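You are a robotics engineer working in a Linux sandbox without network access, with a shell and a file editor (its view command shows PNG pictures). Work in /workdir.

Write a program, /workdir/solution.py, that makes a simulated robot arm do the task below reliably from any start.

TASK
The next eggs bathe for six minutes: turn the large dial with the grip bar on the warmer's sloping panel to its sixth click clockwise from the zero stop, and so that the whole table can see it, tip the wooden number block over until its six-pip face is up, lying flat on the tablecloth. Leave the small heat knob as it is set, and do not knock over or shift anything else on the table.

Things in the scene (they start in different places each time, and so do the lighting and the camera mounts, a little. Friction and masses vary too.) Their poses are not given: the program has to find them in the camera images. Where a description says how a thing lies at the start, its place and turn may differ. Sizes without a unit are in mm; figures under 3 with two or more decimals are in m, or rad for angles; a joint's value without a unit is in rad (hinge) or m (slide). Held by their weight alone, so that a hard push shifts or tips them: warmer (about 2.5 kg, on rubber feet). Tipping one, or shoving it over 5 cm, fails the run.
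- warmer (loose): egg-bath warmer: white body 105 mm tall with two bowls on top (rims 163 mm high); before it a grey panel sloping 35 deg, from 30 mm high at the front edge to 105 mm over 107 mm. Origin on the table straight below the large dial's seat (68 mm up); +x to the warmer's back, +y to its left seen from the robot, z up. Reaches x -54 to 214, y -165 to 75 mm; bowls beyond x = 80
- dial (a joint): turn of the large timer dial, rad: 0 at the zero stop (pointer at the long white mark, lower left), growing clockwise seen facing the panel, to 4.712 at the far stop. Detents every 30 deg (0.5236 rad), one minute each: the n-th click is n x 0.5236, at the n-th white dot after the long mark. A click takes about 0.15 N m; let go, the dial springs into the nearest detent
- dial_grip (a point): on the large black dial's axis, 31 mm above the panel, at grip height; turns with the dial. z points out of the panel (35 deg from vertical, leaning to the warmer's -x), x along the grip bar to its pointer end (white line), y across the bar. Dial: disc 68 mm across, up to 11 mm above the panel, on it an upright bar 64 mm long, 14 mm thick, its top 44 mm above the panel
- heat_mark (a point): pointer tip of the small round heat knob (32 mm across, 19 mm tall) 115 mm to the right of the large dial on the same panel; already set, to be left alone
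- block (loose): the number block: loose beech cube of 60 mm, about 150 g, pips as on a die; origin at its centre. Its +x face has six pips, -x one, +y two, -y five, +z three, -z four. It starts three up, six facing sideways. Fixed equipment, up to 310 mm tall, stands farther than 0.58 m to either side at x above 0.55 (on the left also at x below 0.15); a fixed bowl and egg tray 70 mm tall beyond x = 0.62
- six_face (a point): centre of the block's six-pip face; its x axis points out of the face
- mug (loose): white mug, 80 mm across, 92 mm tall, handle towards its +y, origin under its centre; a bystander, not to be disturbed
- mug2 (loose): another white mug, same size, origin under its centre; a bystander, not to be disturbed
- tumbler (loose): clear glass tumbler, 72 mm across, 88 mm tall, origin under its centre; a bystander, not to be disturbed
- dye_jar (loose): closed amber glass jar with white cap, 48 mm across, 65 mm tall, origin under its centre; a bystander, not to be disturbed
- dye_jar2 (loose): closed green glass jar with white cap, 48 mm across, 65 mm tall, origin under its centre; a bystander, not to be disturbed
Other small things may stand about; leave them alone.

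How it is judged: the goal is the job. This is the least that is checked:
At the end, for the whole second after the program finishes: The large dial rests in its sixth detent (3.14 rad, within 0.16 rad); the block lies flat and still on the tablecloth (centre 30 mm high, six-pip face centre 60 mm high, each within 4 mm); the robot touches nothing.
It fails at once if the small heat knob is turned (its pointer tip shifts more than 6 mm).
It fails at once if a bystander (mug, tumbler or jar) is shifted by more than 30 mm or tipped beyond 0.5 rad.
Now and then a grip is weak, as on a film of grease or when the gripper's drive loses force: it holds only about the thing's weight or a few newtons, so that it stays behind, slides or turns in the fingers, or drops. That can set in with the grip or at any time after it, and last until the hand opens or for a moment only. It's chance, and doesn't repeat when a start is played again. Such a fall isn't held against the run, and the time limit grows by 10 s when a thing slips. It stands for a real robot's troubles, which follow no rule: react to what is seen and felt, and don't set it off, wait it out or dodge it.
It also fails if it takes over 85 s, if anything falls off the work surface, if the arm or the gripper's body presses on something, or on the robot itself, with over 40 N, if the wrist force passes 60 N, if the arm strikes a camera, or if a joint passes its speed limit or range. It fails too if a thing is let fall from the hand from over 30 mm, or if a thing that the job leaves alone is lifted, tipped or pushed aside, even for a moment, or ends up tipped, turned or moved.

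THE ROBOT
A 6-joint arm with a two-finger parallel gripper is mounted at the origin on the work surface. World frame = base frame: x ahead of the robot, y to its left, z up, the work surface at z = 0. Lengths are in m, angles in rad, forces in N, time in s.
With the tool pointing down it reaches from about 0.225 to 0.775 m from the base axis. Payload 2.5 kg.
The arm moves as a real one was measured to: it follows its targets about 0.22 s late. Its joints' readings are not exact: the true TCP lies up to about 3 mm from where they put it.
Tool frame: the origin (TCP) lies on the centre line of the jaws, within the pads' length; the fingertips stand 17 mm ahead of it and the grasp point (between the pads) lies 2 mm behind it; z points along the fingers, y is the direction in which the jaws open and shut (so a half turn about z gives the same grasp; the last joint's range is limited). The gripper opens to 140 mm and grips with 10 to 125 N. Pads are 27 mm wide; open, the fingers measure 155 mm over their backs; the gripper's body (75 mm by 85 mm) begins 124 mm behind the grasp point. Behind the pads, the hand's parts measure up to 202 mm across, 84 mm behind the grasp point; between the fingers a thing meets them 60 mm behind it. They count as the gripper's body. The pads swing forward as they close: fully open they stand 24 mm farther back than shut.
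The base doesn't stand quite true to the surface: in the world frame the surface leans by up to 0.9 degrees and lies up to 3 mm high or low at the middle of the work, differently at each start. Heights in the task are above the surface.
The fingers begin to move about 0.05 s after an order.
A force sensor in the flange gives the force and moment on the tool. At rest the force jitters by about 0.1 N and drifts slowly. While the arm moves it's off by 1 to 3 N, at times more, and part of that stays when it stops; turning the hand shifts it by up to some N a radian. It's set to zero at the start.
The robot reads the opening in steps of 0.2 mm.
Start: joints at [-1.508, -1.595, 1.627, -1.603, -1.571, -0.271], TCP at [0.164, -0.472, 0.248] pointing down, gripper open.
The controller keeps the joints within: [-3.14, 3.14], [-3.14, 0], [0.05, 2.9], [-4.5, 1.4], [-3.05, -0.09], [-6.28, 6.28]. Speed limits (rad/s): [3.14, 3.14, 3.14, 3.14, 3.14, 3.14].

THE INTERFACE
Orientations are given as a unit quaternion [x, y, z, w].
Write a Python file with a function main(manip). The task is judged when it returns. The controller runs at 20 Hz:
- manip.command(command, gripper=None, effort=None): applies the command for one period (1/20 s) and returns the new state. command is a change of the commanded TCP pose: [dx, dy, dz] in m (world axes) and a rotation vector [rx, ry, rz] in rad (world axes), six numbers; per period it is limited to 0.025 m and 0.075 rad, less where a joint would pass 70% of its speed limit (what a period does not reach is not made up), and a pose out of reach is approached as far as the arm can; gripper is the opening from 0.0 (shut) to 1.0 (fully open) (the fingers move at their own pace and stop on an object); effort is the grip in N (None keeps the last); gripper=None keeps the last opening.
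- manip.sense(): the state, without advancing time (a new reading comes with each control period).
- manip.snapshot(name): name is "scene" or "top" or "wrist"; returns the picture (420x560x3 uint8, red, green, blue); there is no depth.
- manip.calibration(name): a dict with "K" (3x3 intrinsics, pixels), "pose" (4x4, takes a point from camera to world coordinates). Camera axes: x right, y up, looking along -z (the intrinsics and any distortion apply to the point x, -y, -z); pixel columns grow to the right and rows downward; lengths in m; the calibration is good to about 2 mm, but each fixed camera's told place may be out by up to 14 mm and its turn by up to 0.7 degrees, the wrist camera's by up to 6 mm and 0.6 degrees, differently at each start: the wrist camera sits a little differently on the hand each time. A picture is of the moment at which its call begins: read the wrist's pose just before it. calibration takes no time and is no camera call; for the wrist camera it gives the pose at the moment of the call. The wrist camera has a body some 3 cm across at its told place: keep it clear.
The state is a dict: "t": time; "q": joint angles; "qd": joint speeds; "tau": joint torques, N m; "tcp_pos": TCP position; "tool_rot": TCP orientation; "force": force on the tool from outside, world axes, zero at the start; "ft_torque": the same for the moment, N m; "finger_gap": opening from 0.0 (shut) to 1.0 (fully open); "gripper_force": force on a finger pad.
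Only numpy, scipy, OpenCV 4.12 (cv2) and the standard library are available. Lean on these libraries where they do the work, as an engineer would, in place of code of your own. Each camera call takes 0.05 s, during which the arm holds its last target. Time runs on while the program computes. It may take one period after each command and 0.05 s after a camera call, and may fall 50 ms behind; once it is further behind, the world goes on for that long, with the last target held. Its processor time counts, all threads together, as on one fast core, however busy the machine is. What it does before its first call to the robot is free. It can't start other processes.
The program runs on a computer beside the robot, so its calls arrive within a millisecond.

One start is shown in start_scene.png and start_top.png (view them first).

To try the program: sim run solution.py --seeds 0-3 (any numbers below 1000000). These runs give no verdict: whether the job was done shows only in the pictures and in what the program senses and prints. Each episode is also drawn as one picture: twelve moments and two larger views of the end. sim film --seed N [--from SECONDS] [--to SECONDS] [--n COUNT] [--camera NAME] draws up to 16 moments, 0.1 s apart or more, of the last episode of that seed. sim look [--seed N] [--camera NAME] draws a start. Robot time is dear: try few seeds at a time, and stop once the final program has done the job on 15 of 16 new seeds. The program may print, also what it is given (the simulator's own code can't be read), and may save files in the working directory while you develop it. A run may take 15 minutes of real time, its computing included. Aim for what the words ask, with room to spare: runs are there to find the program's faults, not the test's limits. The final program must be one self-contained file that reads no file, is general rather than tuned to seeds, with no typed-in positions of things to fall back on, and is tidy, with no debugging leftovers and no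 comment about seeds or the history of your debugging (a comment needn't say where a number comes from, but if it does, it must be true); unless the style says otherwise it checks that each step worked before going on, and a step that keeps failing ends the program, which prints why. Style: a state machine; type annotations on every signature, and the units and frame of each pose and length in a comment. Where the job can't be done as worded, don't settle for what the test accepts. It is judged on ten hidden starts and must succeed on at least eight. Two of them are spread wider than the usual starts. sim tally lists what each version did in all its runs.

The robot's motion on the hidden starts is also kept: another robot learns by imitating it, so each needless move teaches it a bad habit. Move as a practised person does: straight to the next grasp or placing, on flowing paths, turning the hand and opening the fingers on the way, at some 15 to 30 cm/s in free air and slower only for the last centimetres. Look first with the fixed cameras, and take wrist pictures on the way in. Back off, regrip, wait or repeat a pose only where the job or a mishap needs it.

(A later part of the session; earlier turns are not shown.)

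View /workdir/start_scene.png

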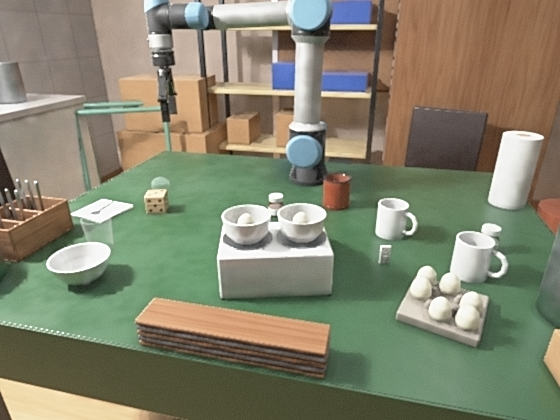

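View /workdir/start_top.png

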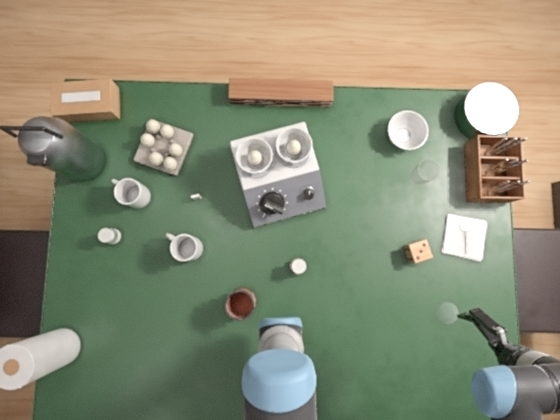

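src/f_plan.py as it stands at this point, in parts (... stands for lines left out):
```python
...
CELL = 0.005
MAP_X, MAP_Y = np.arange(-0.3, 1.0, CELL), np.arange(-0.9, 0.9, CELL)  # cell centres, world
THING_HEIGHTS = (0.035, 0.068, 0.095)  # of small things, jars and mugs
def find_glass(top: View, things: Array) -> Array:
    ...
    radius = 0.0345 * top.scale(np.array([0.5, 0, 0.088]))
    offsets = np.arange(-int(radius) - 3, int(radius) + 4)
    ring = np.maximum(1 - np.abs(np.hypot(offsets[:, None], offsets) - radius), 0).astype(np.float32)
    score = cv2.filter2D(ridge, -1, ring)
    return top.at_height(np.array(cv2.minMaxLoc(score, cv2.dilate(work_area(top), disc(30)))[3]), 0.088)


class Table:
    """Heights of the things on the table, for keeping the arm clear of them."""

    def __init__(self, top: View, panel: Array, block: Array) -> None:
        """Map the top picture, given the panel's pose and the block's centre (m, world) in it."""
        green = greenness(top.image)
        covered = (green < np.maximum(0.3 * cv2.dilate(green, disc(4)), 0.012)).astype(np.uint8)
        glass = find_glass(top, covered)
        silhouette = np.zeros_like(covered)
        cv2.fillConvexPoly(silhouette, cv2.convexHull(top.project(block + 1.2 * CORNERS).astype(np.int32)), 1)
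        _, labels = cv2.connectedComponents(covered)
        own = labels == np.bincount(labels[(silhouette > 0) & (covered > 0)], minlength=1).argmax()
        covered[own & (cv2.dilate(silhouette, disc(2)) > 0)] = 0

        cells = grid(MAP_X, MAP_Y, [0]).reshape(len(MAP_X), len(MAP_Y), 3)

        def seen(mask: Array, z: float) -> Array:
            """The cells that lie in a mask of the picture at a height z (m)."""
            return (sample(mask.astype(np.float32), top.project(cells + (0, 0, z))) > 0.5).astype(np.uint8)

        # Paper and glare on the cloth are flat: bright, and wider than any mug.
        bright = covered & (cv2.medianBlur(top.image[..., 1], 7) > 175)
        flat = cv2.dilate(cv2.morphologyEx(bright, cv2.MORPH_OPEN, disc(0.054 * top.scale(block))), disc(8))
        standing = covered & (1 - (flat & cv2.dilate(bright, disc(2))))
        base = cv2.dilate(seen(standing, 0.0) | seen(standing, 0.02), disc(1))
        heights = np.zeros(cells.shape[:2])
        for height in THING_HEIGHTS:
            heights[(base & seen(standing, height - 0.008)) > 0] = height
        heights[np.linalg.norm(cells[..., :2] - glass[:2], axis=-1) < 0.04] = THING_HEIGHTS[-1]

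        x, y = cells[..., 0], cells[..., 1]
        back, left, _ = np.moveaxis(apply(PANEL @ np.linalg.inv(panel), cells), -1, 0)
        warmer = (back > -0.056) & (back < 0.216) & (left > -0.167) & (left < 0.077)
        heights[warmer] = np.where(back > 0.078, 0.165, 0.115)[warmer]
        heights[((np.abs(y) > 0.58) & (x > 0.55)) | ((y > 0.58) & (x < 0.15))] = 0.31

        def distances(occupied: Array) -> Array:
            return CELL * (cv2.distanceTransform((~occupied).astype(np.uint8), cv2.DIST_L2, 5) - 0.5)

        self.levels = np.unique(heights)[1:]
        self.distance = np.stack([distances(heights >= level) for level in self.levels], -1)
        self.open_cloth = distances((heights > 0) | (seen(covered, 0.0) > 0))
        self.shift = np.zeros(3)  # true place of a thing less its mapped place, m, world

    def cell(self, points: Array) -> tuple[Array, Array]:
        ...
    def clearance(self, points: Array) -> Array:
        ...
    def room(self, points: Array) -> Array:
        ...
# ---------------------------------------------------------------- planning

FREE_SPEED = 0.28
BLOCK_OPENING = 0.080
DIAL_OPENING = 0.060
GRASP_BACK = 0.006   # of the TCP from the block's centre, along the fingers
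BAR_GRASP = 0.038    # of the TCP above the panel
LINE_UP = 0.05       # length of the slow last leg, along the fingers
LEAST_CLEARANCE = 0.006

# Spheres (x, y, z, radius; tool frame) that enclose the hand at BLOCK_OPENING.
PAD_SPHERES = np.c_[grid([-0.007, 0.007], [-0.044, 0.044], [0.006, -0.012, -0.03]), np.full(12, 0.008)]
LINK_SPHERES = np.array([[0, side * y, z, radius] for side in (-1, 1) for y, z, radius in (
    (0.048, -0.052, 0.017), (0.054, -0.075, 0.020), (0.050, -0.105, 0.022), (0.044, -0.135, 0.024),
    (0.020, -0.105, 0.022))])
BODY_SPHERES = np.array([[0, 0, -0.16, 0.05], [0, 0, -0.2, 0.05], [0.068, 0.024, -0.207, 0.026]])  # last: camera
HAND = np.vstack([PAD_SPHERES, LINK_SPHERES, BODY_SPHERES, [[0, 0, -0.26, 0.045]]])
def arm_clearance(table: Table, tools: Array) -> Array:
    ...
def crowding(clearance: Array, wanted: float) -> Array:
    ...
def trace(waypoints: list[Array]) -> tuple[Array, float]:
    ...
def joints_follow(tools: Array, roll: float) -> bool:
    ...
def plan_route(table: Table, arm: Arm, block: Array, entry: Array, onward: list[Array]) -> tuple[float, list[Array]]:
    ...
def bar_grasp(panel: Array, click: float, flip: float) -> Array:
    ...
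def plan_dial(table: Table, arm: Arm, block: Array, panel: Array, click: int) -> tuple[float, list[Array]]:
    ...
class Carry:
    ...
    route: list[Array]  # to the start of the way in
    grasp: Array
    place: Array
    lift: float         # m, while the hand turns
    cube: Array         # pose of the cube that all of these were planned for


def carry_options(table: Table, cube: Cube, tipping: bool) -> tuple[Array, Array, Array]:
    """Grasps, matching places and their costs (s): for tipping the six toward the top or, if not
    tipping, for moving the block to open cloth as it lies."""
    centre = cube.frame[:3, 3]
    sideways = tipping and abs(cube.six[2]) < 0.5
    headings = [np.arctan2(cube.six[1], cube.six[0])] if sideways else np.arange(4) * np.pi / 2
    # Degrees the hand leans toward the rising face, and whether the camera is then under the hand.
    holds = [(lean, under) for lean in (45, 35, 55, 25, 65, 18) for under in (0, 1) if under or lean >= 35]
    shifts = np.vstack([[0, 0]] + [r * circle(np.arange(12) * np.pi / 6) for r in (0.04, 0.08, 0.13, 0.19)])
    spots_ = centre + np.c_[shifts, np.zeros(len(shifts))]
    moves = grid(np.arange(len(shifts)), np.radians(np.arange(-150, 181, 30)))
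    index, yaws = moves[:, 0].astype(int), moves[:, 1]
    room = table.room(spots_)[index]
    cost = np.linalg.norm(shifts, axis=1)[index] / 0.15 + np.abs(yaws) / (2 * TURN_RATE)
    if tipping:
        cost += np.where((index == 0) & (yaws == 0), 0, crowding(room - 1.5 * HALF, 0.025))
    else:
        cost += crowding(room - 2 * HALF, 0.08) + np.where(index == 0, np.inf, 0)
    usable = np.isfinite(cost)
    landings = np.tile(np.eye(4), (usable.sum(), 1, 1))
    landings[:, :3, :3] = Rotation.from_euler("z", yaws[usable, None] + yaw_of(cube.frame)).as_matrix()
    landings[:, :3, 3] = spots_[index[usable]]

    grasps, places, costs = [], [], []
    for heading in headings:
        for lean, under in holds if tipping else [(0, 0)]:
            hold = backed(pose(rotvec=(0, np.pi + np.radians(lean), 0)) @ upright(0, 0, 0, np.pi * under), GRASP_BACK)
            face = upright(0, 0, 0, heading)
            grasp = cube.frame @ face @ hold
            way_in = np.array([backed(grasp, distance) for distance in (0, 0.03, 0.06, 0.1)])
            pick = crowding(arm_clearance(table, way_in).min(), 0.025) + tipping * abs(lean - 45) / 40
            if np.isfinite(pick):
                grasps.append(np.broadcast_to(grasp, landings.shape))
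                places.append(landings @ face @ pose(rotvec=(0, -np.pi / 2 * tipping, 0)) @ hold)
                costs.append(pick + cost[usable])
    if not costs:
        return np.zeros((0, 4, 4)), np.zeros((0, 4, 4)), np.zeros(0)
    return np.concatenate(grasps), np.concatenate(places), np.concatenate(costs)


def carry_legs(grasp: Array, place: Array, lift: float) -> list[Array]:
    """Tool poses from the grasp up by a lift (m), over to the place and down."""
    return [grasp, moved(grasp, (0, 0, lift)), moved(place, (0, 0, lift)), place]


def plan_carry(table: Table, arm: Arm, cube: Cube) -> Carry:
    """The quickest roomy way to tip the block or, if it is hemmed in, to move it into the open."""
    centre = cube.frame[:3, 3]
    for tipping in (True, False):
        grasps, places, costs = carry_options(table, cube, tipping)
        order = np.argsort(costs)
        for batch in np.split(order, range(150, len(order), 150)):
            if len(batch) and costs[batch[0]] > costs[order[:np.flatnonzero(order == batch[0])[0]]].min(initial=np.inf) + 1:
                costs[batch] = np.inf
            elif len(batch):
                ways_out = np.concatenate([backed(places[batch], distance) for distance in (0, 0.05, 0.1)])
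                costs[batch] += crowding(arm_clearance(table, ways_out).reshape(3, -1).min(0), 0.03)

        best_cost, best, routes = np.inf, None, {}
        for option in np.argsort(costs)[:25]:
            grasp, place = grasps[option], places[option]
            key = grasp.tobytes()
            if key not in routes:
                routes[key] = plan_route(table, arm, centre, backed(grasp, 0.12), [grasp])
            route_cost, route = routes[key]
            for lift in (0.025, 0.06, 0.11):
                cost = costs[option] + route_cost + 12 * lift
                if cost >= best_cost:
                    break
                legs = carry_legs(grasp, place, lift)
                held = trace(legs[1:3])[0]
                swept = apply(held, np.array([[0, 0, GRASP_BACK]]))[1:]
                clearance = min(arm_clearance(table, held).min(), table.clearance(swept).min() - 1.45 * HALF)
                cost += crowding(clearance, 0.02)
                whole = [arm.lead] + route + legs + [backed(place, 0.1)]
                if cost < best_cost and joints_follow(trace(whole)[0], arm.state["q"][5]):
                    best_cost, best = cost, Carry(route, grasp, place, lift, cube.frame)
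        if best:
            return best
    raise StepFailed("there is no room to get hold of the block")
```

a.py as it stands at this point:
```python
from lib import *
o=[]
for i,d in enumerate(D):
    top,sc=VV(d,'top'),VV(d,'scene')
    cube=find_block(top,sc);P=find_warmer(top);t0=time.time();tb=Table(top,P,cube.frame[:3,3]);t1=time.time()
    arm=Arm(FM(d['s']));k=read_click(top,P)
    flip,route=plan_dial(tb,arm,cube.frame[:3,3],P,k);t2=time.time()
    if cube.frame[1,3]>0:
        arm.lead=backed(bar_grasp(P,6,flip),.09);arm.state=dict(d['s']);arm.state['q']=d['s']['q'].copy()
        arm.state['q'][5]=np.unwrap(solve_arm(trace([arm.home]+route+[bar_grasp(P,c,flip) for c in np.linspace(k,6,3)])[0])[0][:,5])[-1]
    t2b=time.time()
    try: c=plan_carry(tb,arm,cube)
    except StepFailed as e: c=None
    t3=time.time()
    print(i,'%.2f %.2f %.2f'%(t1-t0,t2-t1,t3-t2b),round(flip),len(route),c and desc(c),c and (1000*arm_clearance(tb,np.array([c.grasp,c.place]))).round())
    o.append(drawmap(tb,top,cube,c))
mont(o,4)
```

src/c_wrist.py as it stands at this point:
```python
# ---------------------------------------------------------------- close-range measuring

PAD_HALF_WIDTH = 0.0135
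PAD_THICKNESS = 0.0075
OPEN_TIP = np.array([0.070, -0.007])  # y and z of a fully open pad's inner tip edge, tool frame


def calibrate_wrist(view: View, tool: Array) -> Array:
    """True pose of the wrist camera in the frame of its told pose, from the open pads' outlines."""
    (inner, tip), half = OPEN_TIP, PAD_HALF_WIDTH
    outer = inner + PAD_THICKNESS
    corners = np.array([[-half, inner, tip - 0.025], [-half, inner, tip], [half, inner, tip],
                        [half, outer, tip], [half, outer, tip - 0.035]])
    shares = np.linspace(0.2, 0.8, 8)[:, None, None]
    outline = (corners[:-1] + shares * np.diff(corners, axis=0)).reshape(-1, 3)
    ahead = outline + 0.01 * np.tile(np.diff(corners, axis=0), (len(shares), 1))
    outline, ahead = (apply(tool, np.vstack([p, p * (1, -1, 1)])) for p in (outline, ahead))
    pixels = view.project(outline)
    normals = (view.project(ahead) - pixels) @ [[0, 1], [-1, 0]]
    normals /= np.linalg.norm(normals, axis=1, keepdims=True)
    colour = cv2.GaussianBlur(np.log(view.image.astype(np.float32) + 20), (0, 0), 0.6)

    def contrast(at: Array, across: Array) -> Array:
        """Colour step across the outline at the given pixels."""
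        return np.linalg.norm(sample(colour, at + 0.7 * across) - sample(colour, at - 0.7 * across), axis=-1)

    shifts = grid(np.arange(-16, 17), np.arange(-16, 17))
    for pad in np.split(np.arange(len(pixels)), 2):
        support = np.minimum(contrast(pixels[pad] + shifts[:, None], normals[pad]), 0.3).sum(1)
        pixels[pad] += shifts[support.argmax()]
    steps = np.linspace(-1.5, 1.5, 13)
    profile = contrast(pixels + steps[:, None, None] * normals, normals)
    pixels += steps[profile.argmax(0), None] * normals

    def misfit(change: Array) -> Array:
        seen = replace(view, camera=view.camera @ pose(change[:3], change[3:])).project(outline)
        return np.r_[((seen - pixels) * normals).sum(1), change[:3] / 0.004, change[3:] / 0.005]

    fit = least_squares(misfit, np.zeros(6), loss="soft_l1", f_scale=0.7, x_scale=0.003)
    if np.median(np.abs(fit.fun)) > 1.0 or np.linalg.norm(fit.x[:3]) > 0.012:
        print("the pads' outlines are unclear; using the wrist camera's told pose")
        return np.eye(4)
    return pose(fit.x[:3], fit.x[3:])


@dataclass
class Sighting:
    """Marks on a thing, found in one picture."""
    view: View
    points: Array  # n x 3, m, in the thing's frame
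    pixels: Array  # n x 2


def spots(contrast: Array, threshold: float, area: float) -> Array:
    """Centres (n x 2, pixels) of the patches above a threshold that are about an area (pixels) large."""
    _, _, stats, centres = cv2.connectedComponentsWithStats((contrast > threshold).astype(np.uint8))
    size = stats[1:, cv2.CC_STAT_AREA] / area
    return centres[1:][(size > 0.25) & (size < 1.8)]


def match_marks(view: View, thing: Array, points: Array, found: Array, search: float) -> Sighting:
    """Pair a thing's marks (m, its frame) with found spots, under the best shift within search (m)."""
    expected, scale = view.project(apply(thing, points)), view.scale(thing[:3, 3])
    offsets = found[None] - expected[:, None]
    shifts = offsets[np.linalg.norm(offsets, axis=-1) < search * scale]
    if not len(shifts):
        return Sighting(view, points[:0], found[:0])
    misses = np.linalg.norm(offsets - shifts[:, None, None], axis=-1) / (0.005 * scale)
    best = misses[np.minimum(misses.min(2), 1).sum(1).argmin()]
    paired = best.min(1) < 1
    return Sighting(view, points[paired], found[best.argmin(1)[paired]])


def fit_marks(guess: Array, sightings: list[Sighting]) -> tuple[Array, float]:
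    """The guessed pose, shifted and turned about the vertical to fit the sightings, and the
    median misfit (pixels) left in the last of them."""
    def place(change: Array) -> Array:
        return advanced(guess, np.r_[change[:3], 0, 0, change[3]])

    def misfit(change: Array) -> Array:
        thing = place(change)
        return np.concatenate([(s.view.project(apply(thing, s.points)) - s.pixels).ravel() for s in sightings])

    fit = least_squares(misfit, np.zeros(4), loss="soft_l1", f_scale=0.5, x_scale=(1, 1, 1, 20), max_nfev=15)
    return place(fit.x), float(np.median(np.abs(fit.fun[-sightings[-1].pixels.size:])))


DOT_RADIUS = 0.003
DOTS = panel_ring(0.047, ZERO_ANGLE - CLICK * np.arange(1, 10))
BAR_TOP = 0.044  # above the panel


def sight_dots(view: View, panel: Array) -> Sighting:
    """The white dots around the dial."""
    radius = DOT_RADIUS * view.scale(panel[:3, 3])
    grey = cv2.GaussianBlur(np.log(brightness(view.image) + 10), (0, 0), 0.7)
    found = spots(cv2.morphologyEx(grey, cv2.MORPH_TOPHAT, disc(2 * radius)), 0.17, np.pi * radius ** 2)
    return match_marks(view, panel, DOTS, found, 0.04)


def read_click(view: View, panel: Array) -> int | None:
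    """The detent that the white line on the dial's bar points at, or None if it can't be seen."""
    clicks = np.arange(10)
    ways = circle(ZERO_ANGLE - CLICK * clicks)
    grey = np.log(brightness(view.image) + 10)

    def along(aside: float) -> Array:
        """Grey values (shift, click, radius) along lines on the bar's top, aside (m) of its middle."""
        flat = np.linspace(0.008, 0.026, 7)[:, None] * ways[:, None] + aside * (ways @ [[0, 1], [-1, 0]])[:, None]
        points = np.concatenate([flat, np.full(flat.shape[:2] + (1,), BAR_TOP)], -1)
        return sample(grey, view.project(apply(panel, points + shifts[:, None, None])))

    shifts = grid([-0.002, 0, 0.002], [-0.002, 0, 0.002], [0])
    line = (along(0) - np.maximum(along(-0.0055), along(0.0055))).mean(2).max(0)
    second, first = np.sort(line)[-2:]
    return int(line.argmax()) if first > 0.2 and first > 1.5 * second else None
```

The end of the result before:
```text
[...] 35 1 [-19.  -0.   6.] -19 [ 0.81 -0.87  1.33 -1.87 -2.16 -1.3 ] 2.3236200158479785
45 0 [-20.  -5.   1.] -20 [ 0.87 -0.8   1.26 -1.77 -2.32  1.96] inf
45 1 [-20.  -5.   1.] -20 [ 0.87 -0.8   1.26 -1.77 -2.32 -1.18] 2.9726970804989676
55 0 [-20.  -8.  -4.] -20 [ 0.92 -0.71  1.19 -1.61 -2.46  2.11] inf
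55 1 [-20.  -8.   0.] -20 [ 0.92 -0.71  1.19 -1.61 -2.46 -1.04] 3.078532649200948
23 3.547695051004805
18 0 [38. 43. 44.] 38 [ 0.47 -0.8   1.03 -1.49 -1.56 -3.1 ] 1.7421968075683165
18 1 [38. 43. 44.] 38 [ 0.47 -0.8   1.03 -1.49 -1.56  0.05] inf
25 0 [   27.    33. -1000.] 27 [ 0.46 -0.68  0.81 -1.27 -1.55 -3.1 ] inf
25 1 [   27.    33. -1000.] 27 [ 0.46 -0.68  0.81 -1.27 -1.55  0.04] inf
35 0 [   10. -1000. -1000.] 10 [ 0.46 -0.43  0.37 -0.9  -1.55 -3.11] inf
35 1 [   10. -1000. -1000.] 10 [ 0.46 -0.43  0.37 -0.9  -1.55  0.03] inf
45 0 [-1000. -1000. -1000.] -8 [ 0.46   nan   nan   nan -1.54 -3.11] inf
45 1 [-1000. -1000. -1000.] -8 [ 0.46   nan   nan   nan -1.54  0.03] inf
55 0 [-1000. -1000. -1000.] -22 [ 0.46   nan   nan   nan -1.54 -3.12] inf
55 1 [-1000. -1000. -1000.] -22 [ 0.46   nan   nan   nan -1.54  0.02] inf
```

```bash
cd /workdir; python3 - <<'E'
s=open('src/f_plan.py').read()
a=s.index('    def __init__(self, top: View, panel');b=s.index('        cells = grid(MAP_X')
s=s[:a]+'''    def __init__(self, top: View, panel: Array, block: Array) -> None:
        """Map the top picture, given the poses (world) it shows the panel and the block at."""
        green = greenness(top.image)
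        covered = (green < np.maximum(0.3 * cv2.dilate(green, disc(4)), 0.012)).astype(np.uint8)
        glass = find_glass(top, covered)
        outline = cv2.convexHull(np.rint(top.project(apply(block, CORNERS))).astype(np.int32))
        own = cv2.fillConvexPoly(np.zeros_like(covered), outline, 1)
        others = cv2.morphologyEx(covered & (1 - cv2.dilate(own, disc(2))), cv2.MORPH_OPEN, disc(1))
        covered = np.where(cv2.dilate(own, disc(5)) > 0, others, covered)
        standing = covered & (1 - flat_patches(top, covered))

'''+s[b:]
a=s.index('        # Paper and glare');b=s.index('        base = cv2.dilate')
s=s[:a]+s[b:]
s=s.replace('''class Table:''','''def flat_patches(top: View, covered: Array) -> Array:
    """Mask of paper and of glare on the cloth: white patches that a square too large for a bowl fits."""
    white = cv2.morphologyEx(covered & (top.image[..., 1] > 165), cv2.MORPH_CLOSE, disc(4))
    side = 0.112 * top.scale(np.array([0.5, 0, 0]))
    size = 2 * int(0.75 * side) + 1
    flat = np.zeros_like(white)
    for degrees in range(0, 90, 10):
        corners = np.rint(cv2.boxPoints(((size // 2, size // 2), (side, side), degrees))).astype(np.int32)
        square = cv2.fillConvexPoly(np.zeros((size, size), np.uint8), corners, 1)
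        flat |= cv2.morphologyEx(white, cv2.MORPH_OPEN, square)
    return cv2.dilate(flat, disc(8)) & cv2.dilate(white, disc(3))


class Table:''')
s=s.replace("tipping * abs(lean - 45) / 40","tipping * abs(lean - 45) / 25")
s=s.replace("for distance in (0, 0.03, 0.06, 0.1)])","for distance in np.linspace(0, WAY_IN, 4)])")
s=s.replace("LINE_UP = 0.05 ","WAY_IN = 0.11        # length of the straight approach to the block, along the fingers\nWAY_OUT = 0.09       # and of the retreat from a thing\nLINE_UP = 0.05 ")
a=s.index('    if not costs:');b=s.index('def carry_legs')
s=s[:a]+'''    if not costs:
        return []
    grasps, places, costs = (np.concatenate(values) for values in (grasps, places, costs))

    # Check the ways out, cheapest options first, until no later one can beat those found.
    options = []
    for batch in np.split(np.argsort(costs), range(150, len(costs), 150)):
        if len(options) >= 20 and costs[batch[0]] > options[0][0] + 0.5:
            break
        ways_out = np.concatenate([backed(places[batch], distance) for distance in np.linspace(0, WAY_OUT, 3)])
        totals = costs[batch] + crowding(arm_clearance(table, ways_out).reshape(3, -1).min(0), 0.03)
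        options += [(total, grasps[i], places[i]) for total, i in zip(totals, batch) if total < np.inf]
        options.sort(key=lambda option: option[0])
    return options


'''+s[b:]
s=s.replace('''-> tuple[Array, Array, Array]:
    """Grasps, matching places and their costs (s): for tipping the six toward the top or, if not
    tipping, for moving the block to open cloth as it lies."""''','''-> list[tuple[float, Array, Array]]:
    """Cost (s), grasp and place (tool poses, world), cheapest first: for tipping the six toward
    the top or, if not tipping, for moving the block to open cloth as it lies."""''')
s=s.replace("    usable = np.isfinite(cost)\n","    usable = np.isfinite(cost)\n    if not usable.any():\n        return []\n")
s=s.replace("spots_","sites")
a=s.index('def plan_carry')
s=s[:a]+'''def plan_carry(table: Table, arm: Arm, cube: Cube) -> Carry:
    """The quickest roomy way to tip the block or, if it is hemmed in, to move it to where it can be tipped."""
    for tipping in (True, False):
        best_cost, best, routes = np.inf, None, {}
        for option_cost, grasp, place in carry_options(table, cube, tipping)[:40]:
            key = grasp.tobytes()
            if key not in routes:
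                routes[key] = plan_route(table, arm, cube.frame[:3, 3], backed(grasp, WAY_IN), [grasp])
            route_cost, route = routes[key]
            for lift in (0.025, 0.06, 0.11):
                cost = option_cost + route_cost + 12 * lift
                if cost >= best_cost:
                    break
                legs = carry_legs(grasp, place, lift)
                held = trace(legs[1:3])[0]
                swept = apply(held, np.array([[0, 0, GRASP_BACK]]))[1:]
                cost += crowding(min(arm_clearance(table, held).min(), table.clearance(swept).min() - 1.3 * HALF), 0.02)
                whole = [arm.lead] + route + legs + [backed(place, WAY_OUT)]
                if cost >= best_cost or not joints_follow(trace(whole)[0], arm.state["q"][5]):
                    continue
                if tipping or carry_options(table, replace(cube, frame=place @ np.linalg.inv(grasp) @ cube.frame), True):
                    best_cost, best = cost, Carry(route, grasp, place, lift, cube.frame)
        if best:
            return best
    raise StepFailed("there is no room to get hold of the block")

'''
open('src/f_plan.py','w').write(s)
E
sed -i 's/Table(top,P,cube.frame\[:3,3\])/Table(top,P,cube.frame)/' a.py; python3 a.py
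```

View /workdir/m.png

```text
0 0.23 0.02 0.04 3 1 (44° az 100 cam up)(45° az -110 cam dn) shift [0. 0.] lift 0.025 vias 0 [37. 49.]
1 0.20 0.02 0.05 0 1 (44° az 64 cam dn)(45° az -116 cam up) shift [0. 0.] lift 0.025 vias 1 [42. 49.]
2 0.20 0.02 0.05 0 1 (44° az 58 cam dn)(45° az -122 cam up) shift [0. 0.] lift 0.025 vias 0 [43. 49.]
3 0.21 0.02 0.04 0 1 (35° az 72 cam dn)(54° az -108 cam up) shift [0. 0.] lift 0.025 vias 0 [39. 41.]
4 0.20 0.02 0.04 0 1 (24° az 42 cam dn)(65° az -138 cam up) shift [0. 0.] lift 0.025 vias 0 [29. 33.]
5 0.21 0.02 0.04 0 1 (35° az 52 cam dn)(54° az -98 cam up) shift [0. 0.] lift 0.025 vias 1 [45. 41.]
6 0.22 0.02 0.06 0 1 (44° az 114 cam up)(45° az -96 cam dn) shift [0. 0.] lift 0.025 vias 0 [49. 48.]
7 0.20 0.02 0.06 0 1 (44° az 76 cam dn)(45° az -134 cam up) shift [0. 0.] lift 0.025 vias 1 [25. 26.]
8 0.22 0.02 0.04 0 1 (35° az 78 cam dn)(54° az -102 cam up) shift [0. 0.] lift 0.025 vias 1 [49. 41.]
9 0.21 0.02 0.06 0 1 (35° az 134 cam up)(54° az -46 cam dn) shift [0. 0.] lift 0.025 vias 0 [31. 41.]
10 0.20 0.02 0.04 0 1 (35° az 124 cam up)(54° az -86 cam dn) shift [0. 0.] lift 0.025 vias 0 [56. 41.]
11 0.21 0.02 0.06 3 1 (24° az 56 cam dn)(65° az -94 cam up) shift [-20.  35.] lift 0.025 vias 1 [37. 21.]
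12 0.20 0.02 0.11 0 1 (65° az 44 cam dn)(24° az -136 cam up) shift [-20.  35.] lift 0.025 vias 1 [10. 40.]
13 0.20 0.02 0.04 0 1 (35° az 36 cam dn)(55° az -144 cam up) shift [0. 0.] lift 0.025 vias 0 [50. 41.]
14 0.20 0.02 0.06 3 1 (0° az -164 cam dn)(0° az -164 cam dn) shift [-35. -20.] lift 0.025 vias 1 [55. 52.]
15 0.24 0.02 0.04 3 1 (35° az 88 cam dn)(54° az -92 cam up) shift [-69.  40.] lift 0.025 vias 0 [47. 35.]
16 0.20 0.02 0.05 3 1 (45° az 144 cam up)(45° az -6 cam dn) shift [0. 0.] lift 0.025 vias 0 [49. 49.]
17 0.21 0.02 0.04 3 1 (44° az 114 cam dn)(45° az -96 cam up) shift [0. 0.] lift 0.025 vias 1 [25. 46.]
18 0.22 0.02 0.04 3 1 (35° az 88 cam dn)(54° az -92 cam up) shift [0. 0.] lift 0.025 vias 0 [33. 41.]
19 0.21 0.02 0.09 0 1 (35° az 88 cam up)(54° az -92 cam dn) shift [0. 0.] lift 0.025 vias 0 [31. 35.]
20 0.23 0.02 0.04 3 1 (35° az 124 cam dn)(54° az -55 cam up) shift [0. 0.] lift 0.025 vias 1 [43. 30.]
21 0.20 0.02 0.04 3 1 (45° az 53 cam dn)(45° az -126 cam up) shift [0. 0.] lift 0.025 vias 0 [42. 49.]
22 0.20 0.02 0.07 3 1 (0° az 124 cam dn)(0° az 124 cam dn) shift [ -95. -165.] lift 0.025 vias 1 [23. 66.]
23 0.21 0.02 0.10 3 1 (0° az -156 cam dn)(0° az -156 cam dn) shift [-165.  -95.] lift 0.025 vias 1 [54. 59.]
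```

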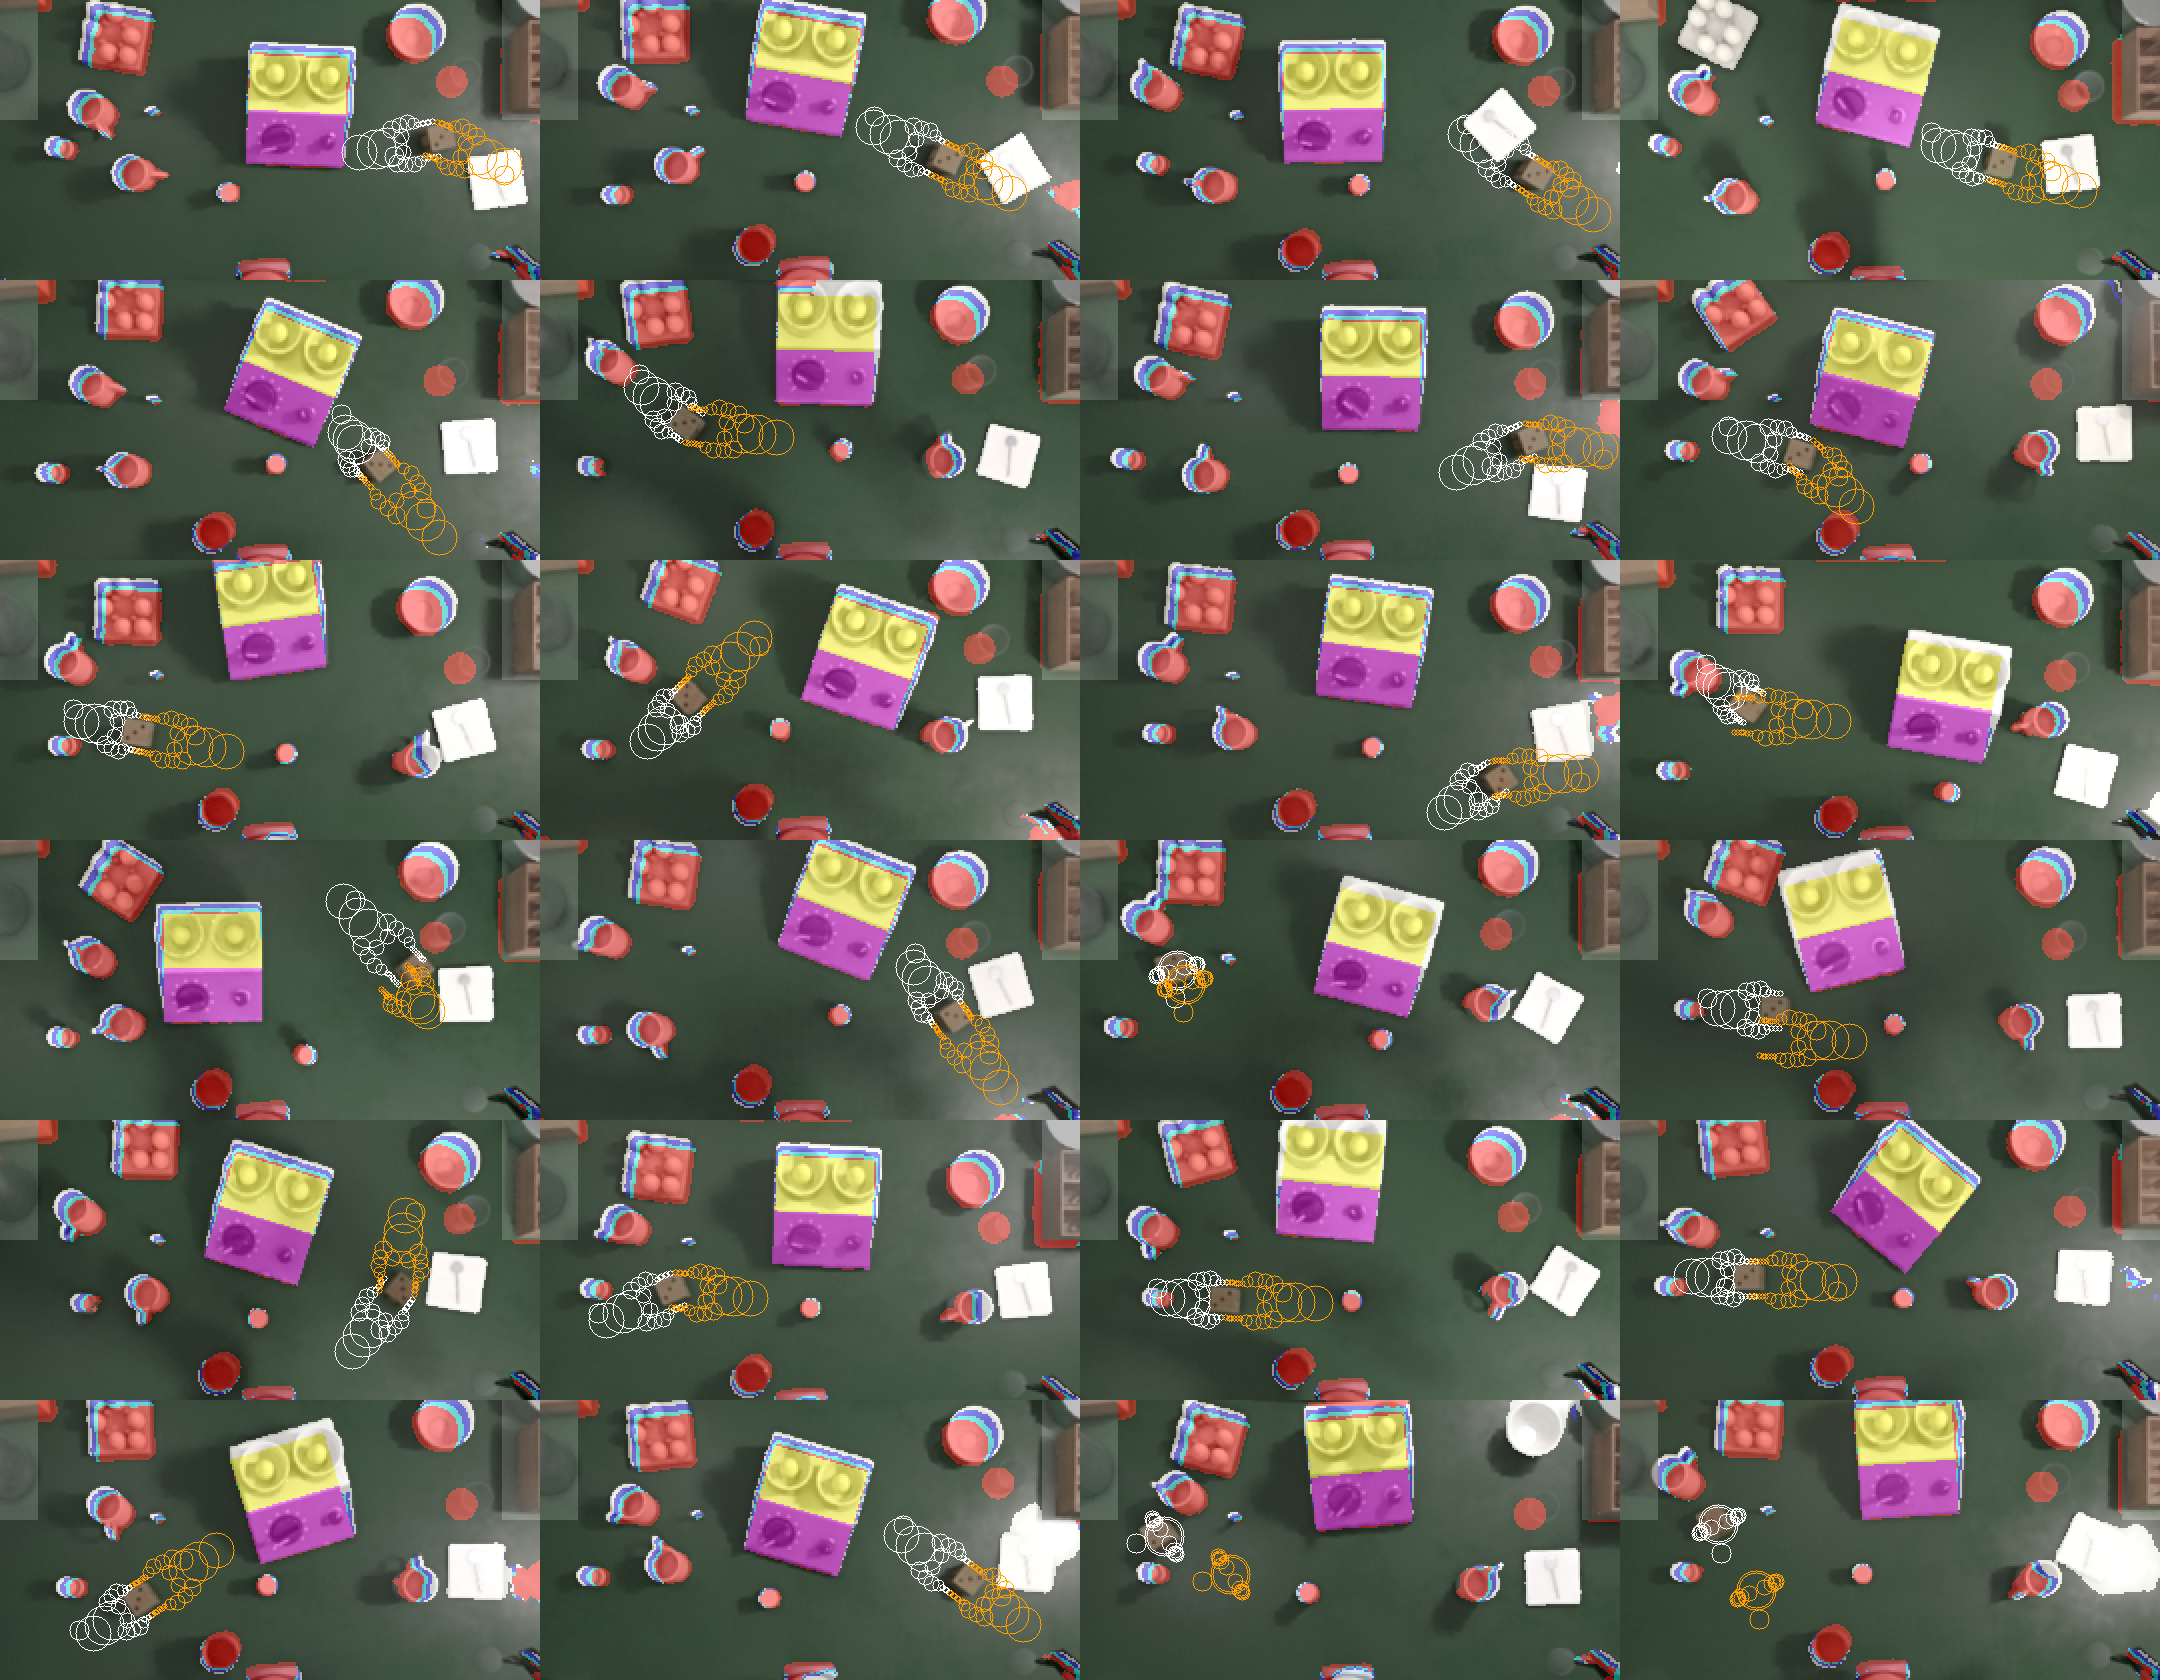

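```bash
cd /workdir; python3 - <<'E'
s=open('src/f_plan.py').read()
s=s.replace("    return cv2.dilate(flat, disc(8)) & cv2.dilate(white, disc(3))","""    far = np.rint(top.project(np.array([[0.62, 1.0, 0], [0.62, -1.0, 0], [1.2, -1.0, 0], [1.2, 1.0, 0]])))
    cv2.fillConvexPoly(flat, far.astype(np.int32), 0)  # where the fixed bowl and the egg tray stand
    return cv2.dilate(flat, disc(4))""")
open('src/f_plan.py','w').write(s)
s=open('src/c_wrist.py').read()
s=s.replace('''        return np.concatenate([(s.view.project(apply(thing, s.points)) - s.pixels).ravel() for s in sightings])
''','''        errors = [(s.view.project(apply(thing, s.points)) - s.pixels).ravel() for s in sightings]
        return np.concatenate([[change[2] / 0.03], *errors])  # a weak pull toward the guessed height
''')
open('src/c_wrist.py','w').write(s)
E
cat > src/g_task.py <<'E'
# ---------------------------------------------------------------- the job

LOOK_DISTANCES = (0.26, 0.19, 0.14, 0.10, 0.07)  # of the TCP from a grasp, where wrist pictures are due
DIAL_EFFORT = 40.0
BLOCK_EFFORT = 20.0
BAR_THICKNESS = 0.014
MOST_FAILURES = 5


class State(Enum):
    SURVEY = auto()
    CHOOSE = auto()
    REACH_DIAL = auto()
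    TURN_DIAL = auto()
    LEAVE_DIAL = auto()
    REACH_BLOCK = auto()
    CARRY_BLOCK = auto()
    LEAVE_BLOCK = auto()
    FIND_BLOCK = auto()
    FINISH = auto()
    DONE = auto()


class ChangeOfPlan(Exception):
    """A wrist picture shows that the grasp being approached is not the one needed."""


def run(motion: Iterator[None]) -> None:
    """Carry a motion through to its end."""
    for _ in motion:
        pass


class Job:
    """The state machine: each state's method does its step, checks it and returns the next state."""

    panel: Array   # pose of the warmer's panel, world
    click: int     # where the dial is believed to be
    flip: float    # which way round the dial's bar is held, 0 or pi
    cube: Cube
    carry: Carry
    table: Table
    mapped: Array  # the block's centre as the table's map has it, m, world

    def __init__(self, manip: Any) -> None:
        self.arm = Arm(manip)
        self.dial_set = self.six_up = False
        self.block_moved = False
        self.calibrated = False

    def execute(self) -> None:
        """Run the states, recovering from a failed step until too many have failed."""
        steps: dict[State, tuple[Callable[[], State], State]] = {  # the step, and what follows its failure
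            State.SURVEY: (self.survey, State.SURVEY),
            State.CHOOSE: (self.choose, State.CHOOSE),
            State.REACH_DIAL: (self.reach_dial, State.SURVEY),
            State.TURN_DIAL: (self.turn_dial, State.LEAVE_DIAL),
            State.LEAVE_DIAL: (self.leave_dial, State.REACH_DIAL),
            State.REACH_BLOCK: (self.reach_block, State.SURVEY),
            State.CARRY_BLOCK: (self.carry_block, State.LEAVE_BLOCK),
            State.LEAVE_BLOCK: (self.leave_block, State.FIND_BLOCK),
            State.FIND_BLOCK: (self.find_block_again, State.SURVEY),
            State.FINISH: (self.finish, State.DONE),
        }
        state, failures = State.SURVEY, dict.fromkeys(State, 0)
        while state is not State.DONE:
            step, recovery = steps[state]
            try:
                state = step()
            except ChangeOfPlan as news:
                print(f"{state.name}: {news}")
                state = State.CHOOSE
            except StepFailed as error:
                failures[state] += 1
                print(f"{state.name} failed: {error}")
                if failures[state] >= MOST_FAILURES:
                    print(f"Giving up: {state.name} failed {MOST_FAILURES} times")
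                    self.let_go()
                    return
                state = recovery

    # ---- looking and choosing

    def survey(self) -> State:
        """Find everything with the fixed cameras, with the arm at home and out of their way."""
        arm = self.arm
        if np.linalg.norm(difference(arm.lead, arm.home)) > 0.001:
            self.go_home()
        top, scene = arm.look("top"), arm.look("scene")
        if not self.calibrated:
            arm.wrist_error, self.calibrated = calibrate_wrist(arm.look("wrist"), arm.tool), True
        self.panel = find_warmer(top)
        self.click = read_click(top, self.panel) or 0
        self.cube = find_block(top, scene)
        self.table = Table(top, self.panel, self.cube.frame)
        self.mapped, self.block_moved = self.cube.frame[:3, 3], False
        self.six_up = self.cube.six[2] > 0.5
        return State.CHOOSE

    def go_home(self) -> None:
        """Return to the start pose."""
        arm = self.arm
        cost, route = plan_route(self.table, arm, self.cube.frame[:3, 3], arm.home, [])
        if cost == np.inf:
            raise StepFailed("there is no clear path back to the start pose")
        for waypoint in route:
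            run(arm.travel(waypoint, FREE_SPEED))
        run(arm.settle(0.005, 0.02))

    def choose(self) -> State:
        """Go to the nearer of the jobs that are left."""
        jobs = [(np.linalg.norm(thing[:3, 3] - self.arm.lead[:3, 3]), state) for done, thing, state in (
            (self.dial_set, self.panel, State.REACH_DIAL), (self.six_up, self.cube.frame, State.REACH_BLOCK))
            if not done]
        return min(jobs, key=lambda job: job[0])[1] if jobs else State.FINISH

    # ---- moves shared by both jobs

    def approach(self, route: list[Array], grasp: Array, measure: Callable[[View], Array | None]) -> None:
        """Follow a route and come in to a grasp (tool poses, world), correcting the grasp by what
        measure() makes of wrist pictures taken on the way."""
        arm = self.arm
        arm.free = True
        due, fixes = deque(LOOK_DISTANCES), 0

        def glance(now: bool = False) -> None:
            nonlocal grasp, fixes
            error = difference(arm.tool, grasp)
            distance = np.linalg.norm(error[:3])
            if now or (due and distance < due[0] and np.linalg.norm(error[3:]) < 0.7):
                while due and distance < due[0] + 0.015:
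                    due.popleft()
                corrected = measure(arm.look("wrist"))
                if corrected is not None:
                    grasp, fixes = corrected, fixes + 1

        entry = np.linalg.inv(grasp) @ route[-1]
        for via in route[:-1]:
            for _ in arm.travel(via, FREE_SPEED):
                glance()
        for offset, speed in ((entry, FREE_SPEED), (pose((0, 0, -LINE_UP)), 0.16)):
            while not arm.toward(grasp @ offset, speed):
                glance()
        if not fixes:
            for _ in arm.settle(0.01, 0.05):
                glance()
                if fixes:
                    break
        if not fixes:
            glance(now=True)
        if not fixes:
            run(arm.travel(grasp @ entry, FREE_SPEED))
            raise StepFailed("the wrist camera does not show the thing to grasp")
        while np.linalg.norm(difference(arm.lead, grasp)[3:]) > 0.1:
            arm.toward(backed(grasp, LINE_UP), 0.16)

        rest = arm.force
        while not arm.toward(grasp, 0.08):
            glance()
        for _ in arm.settle(0.002, 0.015):
            if np.linalg.norm(arm.force - rest) > 15:
                arm.halt()
                run(arm.travel(grasp @ entry, 0.16))
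                raise StepFailed("the fingers ran into something")

    def withdraw(self, opening: float, clear: float) -> View:
        """Open the fingers to an opening (m), draw back once they are clear (m) apart, and take a
        wrist picture on the way."""
        arm = self.arm
        arm.release(opening, clear)
        run(arm.travel(backed(arm.lead, WAY_OUT), 0.18))
        run(arm.settle(WAY_OUT - 0.04, np.pi))
        return arm.look("wrist")

    def let_go(self) -> None:
        """Leave the fingers open."""
        self.arm.opening = BLOCK_OPENING
        for _ in range(20):
            self.arm.step()

    def finish(self) -> State:
        """Let the hand come to rest, clear of everything."""
        run(self.arm.settle(0.005, 0.05))
        print("Done: the dial is at its sixth click and the block lies six up")
        return State.DONE

    # ---- the dial

    def measure_dial(self, view: View, sightings: list[Sighting]) -> bool:
        """Update the panel's pose and the dial's click from a wrist picture; False if it shows neither."""
        sighting = sight_dots(view, self.panel)
        if len(sighting.points) < 5:
            return False
        panel, misfit = fit_marks(self.panel, sightings[-2:] + [sighting])
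        click = read_click(view, panel)
        if misfit > 0.8 or click is None:
            return False
        sightings.append(sighting)
        self.panel, self.click = panel, click
        return True

    def reach_dial(self) -> State:
        """Bring the open fingers astride the dial's bar."""
        planned = self.click
        self.flip, route = plan_dial(self.table, self.arm, self.cube.frame[:3, 3], self.panel, planned)
        sightings: list[Sighting] = []

        def measure(view: View) -> Array | None:
            return bar_grasp(self.panel, self.click, self.flip) if self.measure_dial(view, sightings) else None

        self.arm.opening = DIAL_OPENING
        self.approach(route, bar_grasp(self.panel, planned, self.flip), measure)
        return State.TURN_DIAL

    def turn_dial(self) -> State:
        """Grip the bar and turn it to the target, giving way to sideways force so that the warmer stays put."""
        arm = self.arm
        rest = arm.force
        held = arm.grip(DIAL_EFFORT)
        if abs(held - BAR_THICKNESS) > 0.005:
            raise StepFailed(f"the fingers closed to {1000 * held:.0f} mm, not on the bar")
        give = np.zeros(3)  # m, world
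        periods = int(np.ceil(abs(TARGET_CLICK - self.click) * CLICK / (1.25 * PERIOD)))
        clicks = np.linspace(self.click, TARGET_CLICK, periods + 1)
        for click in np.r_[clicks[1:], np.full(40, TARGET_CLICK)]:
            push = arm.force - rest
            size = np.linalg.norm(push)
            if size > 35 or abs(arm.gap - held) > 0.004:
                arm.halt()
                raise StepFailed("the dial resists" if size > 35 else "the bar slipped in the fingers")
            if size > 4:
                give += PERIOD * 0.0004 * (size - 4) * push / size
            arm.toward(moved(bar_grasp(self.panel, click, self.flip), give), 0.1)
            if click == TARGET_CLICK and np.linalg.norm(difference(arm.tool, arm.lead)[3:]) < 0.03:
                return State.LEAVE_DIAL
        raise StepFailed("the hand did not complete the turn")

    def leave_dial(self) -> State:
        """Let go of the bar and read the dial."""
        view = self.withdraw(DIAL_OPENING, 0.035)
        if not self.measure_dial(view, []):
            run(self.arm.settle(0.005, 0.05))
            if not self.measure_dial(self.arm.look("wrist"), []):
                raise StepFailed("the dial can't be read")
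        if self.click != TARGET_CLICK:
            raise StepFailed(f"the dial stands at click {self.click}")
        self.dial_set = True
        return State.CHOOSE

    # ---- the block

    def measure_block(self, view: View, sightings: list[Sighting], search: float, twist: float) -> bool:
        """Update the cube from a wrist picture, looking within search (m) and twist (rad) of where
        it is expected; False if the picture doesn't show it lying flat."""
        result = sight_block(view, self.cube, search, twist)
        if result is None or len(result[1].points) < 3:
            return False
        seen, sighting = result
        turn = np.linalg.inv(seen.frame) @ seen.block
        sighting.points = apply(turn, sighting.points)
        frame, misfit = fit_marks(seen.frame, sightings[-2:] + [sighting])
        if misfit > 0.8 or abs(frame[2, 3] - HALF) > 0.02:
            return False
        sightings.append(sighting)
        self.cube = Cube(frame, seen.evidence)
        if not self.block_moved:
            self.table.shift = frame[:3, 3] - self.mapped
        return True

    def reach_block(self) -> State:
        """Bring the open fingers astride the block, leaning so that the hand can tip it."""
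        self.carry = carry = plan_carry(self.table, self.arm, self.cube)
        six = self.cube.six
        sightings: list[Sighting] = []

        def measure(view: View) -> Array | None:
            if not self.measure_block(view, sightings, 0.05, 0.2):
                return None
            if self.cube.six @ six < 0.5 and self.cube.certainty > 0.3:
                raise ChangeOfPlan("the six is on another face than it seemed from afar")
            return self.cube.frame @ np.linalg.inv(carry.cube) @ carry.grasp

        self.arm.opening = BLOCK_OPENING
        self.approach(carry.route, carry.grasp, measure)
        return State.CARRY_BLOCK

    def carry_block(self) -> State:
        """Grip the block, raise it a little, turn it and set it down by feel."""
        arm, carry = self.arm, self.carry
        grasp = arm.lead
        place = self.cube.frame @ np.linalg.inv(carry.cube) @ carry.place
        self.block_moved = True
        held = arm.grip(BLOCK_EFFORT)
        if abs(held - 2 * HALF) > 0.006:
            raise StepFailed(f"the fingers closed to {1000 * held:.0f} mm, not on the block's sides")
        rest = arm.force

        def check_hold() -> None:
            if arm.gap < held - 0.006:
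                arm.halt()
                raise StepFailed("the block slipped out of the fingers")
            if np.linalg.norm(arm.force - rest) > 18:
                arm.halt()
                raise StepFailed("the block or the hand caught on something")

        _, raised, over, _ = carry_legs(grasp, place, carry.lift)
        for goal, speed in ((raised, 0.12), (over, 0.2), (moved(place, (0, 0, 0.004)), 0.07)):
            for _ in arm.travel(goal, speed):
                check_hold()
        hanging = arm.force[2]
        for _ in arm.travel(moved(place, (0, 0, -0.015)), 0.015):
            check_hold()
            if arm.force[2] - hanging > 4 and np.linalg.norm(difference(arm.tool, place)[3:]) < 0.05:
                arm.halt()
                break
        else:
            raise StepFailed("the block did not meet the table")
        landed = place @ np.linalg.inv(grasp) @ self.cube.block
        self.expect_block(landed, upright(*landed[:3, 3], 0))
        return State.LEAVE_BLOCK

    def leave_block(self) -> State:
        return State.CHOOSE

    def find_block_again(self) -> State:
        return State.CHOOSE


def main(manip: Any) -> None:
    """Do the job."""
    Job(manip).execute()
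E
python3 - <<'E'
s=open('/workdir/src/g_task.py').read()
a=s.index('        landed = place @');b=s.index('def main(')
s=s[:a]+'''        self.landing = (place @ np.linalg.inv(grasp) @ self.cube.frame)[:3, 3]
        return State.LEAVE_BLOCK

    def leave_block(self) -> State:
        """Let go of the block and see how it lies."""
        between = (self.arm.tool @ pose((0, 0, GRASP_BACK)))[:2, 3]
        self.cube = Cube(upright(*between, self.cube.frame[2, 3], 0), np.zeros(len(CUBE_TURNS)))
        if not self.read_block(self.withdraw(BLOCK_OPENING, BLOCK_OPENING - 0.008)):
            raise StepFailed("the block does not lie in plain view where it was let go")
        return self.judge_block()

    def find_block_again(self) -> State:
        """Look for the block from farther up."""
        arm = self.arm
        run(arm.travel(moved(backed(arm.lead, 0.03), (0, 0, 0.03)), 0.18))
        run(arm.settle(0.005, 0.05))
        if not self.read_block(arm.look("wrist")):
            raise StepFailed("the wrist camera does not show the block")
        return self.judge_block()

    def read_block(self, view: View) -> bool:
        """Find the block afresh in a wrist picture, at any turn; False if it isn't seen lying flat."""
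        return self.measure_block(view, [], 0.15, np.pi / 4)

    def judge_block(self) -> State:
        """Tick the block off if it lies six up, or go for it again."""
        self.carries += 1
        self.six_up = self.cube.six[2] > 0.5 and self.cube.certainty > 0.2
        if self.six_up:
            return State.CHOOSE
        if self.carries >= MOST_CARRIES:
            raise GiveUp(f"the six is not up after {self.carries} tries")
        return State.REACH_BLOCK


'''+s[b:]
s=s.replace("        self.landing = (place @ np.linalg.inv(grasp) @ self.cube.frame)[:3, 3]\n","")
s=s.replace("        self.calibrated = False\n","        self.calibrated = False\n        self.carries = 0\n")
s=s.replace("MOST_FAILURES = 5\n","MOST_FAILURES = 5  # of any one step\nMOST_CARRIES = 7\n")
s=s.replace('''def run(motion''','''class GiveUp(Exception):
    """A step keeps failing; the message says why."""


def run(motion''')
s=s.replace('''                    print(f"Giving up: {state.name} failed {MOST_FAILURES} times")
                    self.let_go()
                    return
''','''                    raise GiveUp(f"{state.name} failed {MOST_FAILURES} times, last because {error}") from error
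''')
a=s.index('    def let_go');b=s.index('    def finish')
s=s[:a]+s[b:]
s=s.replace('''    Job(manip).execute()''','''    try:
        Job(manip).execute()
    except GiveUp as reason:
        print(f"Giving up: {reason}")''')
open('/workdir/src/g_task.py','w').write(s)
E
cat > dev_tail.py <<'E'


# ---- development wrapper
import pickle as _pk, time as _tm, traceback as _tb
_main=main
class _M:
    def __init__(s,m): s.m=m; s.log=[]; s.pics=[]; s.ev=[]; s.c=None
    def sense(s): return s.m.sense()
    def calibration(s,n): s.c=s.m.calibration(n); return s.c
    def snapshot(s,n):
        st=s.m.sense(); im=s.m.snapshot(n); s.pics.append(dict(n=n,image=im,K=s.c['K'],camera=s.c['pose'],s=st,state=s.cur)); return im
    def command(s,c,g=None,e=None):
        r=s.m.command(c,g,e); s.log.append((s.cur,r,s.job.arm.force,s.job.arm.lead,s.job.arm.sent)); return r
def main(manip):
    m=_M(manip); m.cur=''
    np.set_printoptions(precision=1,suppress=True,linewidth=200)
    def wrap(n):
        f=getattr(Job,n)
        def g(self,*a):
            m.job=self; m.cur=n; t=manip.sense()['t']; i=len(m.log)
            try: return f(self,*a)
            finally:
                F=[np.linalg.norm(l[2]) for l in m.log[i:]] or [0]
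                x=''
                if n=='reach_block' and hasattr(self,'carry'):
                    d=lambda T:'(%d az %d %s)'%(np.degrees(np.arccos(np.clip(-T[2,2],-1,1))),np.degrees(np.arctan2(-T[1,2],-T[0,2])),'up' if T[2,0]>0 else 'dn'); x=d(self.carry.grasp)+d(self.carry.place)
                if n=='survey': x='click %d cert %.2f'%(self.click,self.cube.certainty)
                print('%5.2f-%5.2f %s Fmax %.1f %s'%(t,manip.sense()['t'],n,max(F),x))
        setattr(Job,n,g)
    for n in 'survey reach_dial turn_dial leave_dial reach_block carry_block leave_block find_block_again finish'.split(): wrap(n)
    def wm(n,get):
        f=getattr(Job,n)
        def g(self,v,*a):
            b=get(self)[0]; r=f(self,v,*a); c,x=get(self); m.ev.append((n,len(m.pics)-1,r,c,b))
            if VERB or not r: print('      ',n,r,'d %.0f'%(1000*np.linalg.norm(self.arm.tool[:3,3]-c[:3,3])),(1000*difference(b,c))[[0,1,2,5]],x)
            return r
        setattr(Job,n,g)
    wm('measure_dial',lambda s:(s.panel,s.click)); wm('measure_block',lambda s:(s.cube.frame,'%s %.2f z %.1f'%(s.cube.six,s.cube.certainty,1000*s.cube.frame[2,3])))
    try: _main(m)
    except Exception: print(_tb.format_exc())
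    fn='/workdir/data/r_%d.pkl'%_tm.time_ns(); print(fn)
    _pk.dump(dict(log=m.log,pics=m.pics,ev=m.ev,C=m.job.arm.wrist_error),open(fn,'wb'))
E
cat > build.sh <<'E'
cd /workdir; python3 - <<'P'
import glob
open('solution.py','w').write('\n\n\n'.join(open(f).read().strip('\n') for f in sorted(glob.glob('src/*.py')))+'\n')
P
(cat solution.py; echo "VERB=${1:-1}"; cat dev_tail.py) > dev.py
E
sh build.sh; sim run dev.py --seeds 0-0
```

```text
seed 0: ran (15.91 s, 0.16 s of it while the program computed)
  peaks (forces smoothed over 0.04 s; joint_speed as a share of its limit): {'wrist_N': 15.72, 'joint_speed': 0.53}
  printed:
     0.00- 0.31 survey Fmax 0.0 click 1 cert 0.56
           measure_block True d 248 [-3.8  0.9  1.8 55.7] [0. 1. 0.] 1.25 z 31.8
           measure_block True d 186 [-0.   0.  -0.   1.2] [0. 1. 0.] 1.44 z 31.8
           measure_block True d 140 [ 0.7 -0.1 -1.2 -2.1] [0. 1. 0.] 2.01 z 30.6
           measure_block True d 101 [ 0.4 -0.3 -1.  -1.7] [0. 1. 0.] 3.44 z 29.6
           measure_block True d 73 [-0.1  0.   0.1 -0.2] [0. 1. 0.] 4.55 z 29.7
     0.31- 3.46 reach_block Fmax 2.9 (44 az 100 up)(45 az -110 dn)
     3.46- 6.06 carry_block Fmax 3.5 
           measure_block True d 51 [   0.2    0.5    0.  -305. ] [0. 0. 1.] 0.80 z 29.8
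     6.06- 6.86 leave_block Fmax 19.8 
           measure_dial False d 269 [0. 0. 0. 0.] 1
           measure_dial False d 211 [0. 0. 0. 0.] 1
           measure_dial True d 160 [-7.3 -1.3  5.2  4. ] 1
           measure_dial True d 132 [ 0.5  0.6 -0.9 -0.2] 1
           measure_dial True d 104 [-0.2 -0.1  0.1 -0.4] 1
     6.86-10.46 reach_dial Fmax 2.6 
    10.46-13.41 turn_dial Fmax 23.2 
           measure_dial True d 84 [-0.5 -0.7 -0.9  3.9] 6
    13.41-14.26 leave_dial Fmax 8.5 
    Done: the dial is at its sixth click and the block lies six up
    14.26-14.61 finish Fmax 1.0 
    /workdir/data/r_1799223991140482743.pkl
seed 0 drawn, picture: /workdir/pics/film_26_0.png
1 run
```

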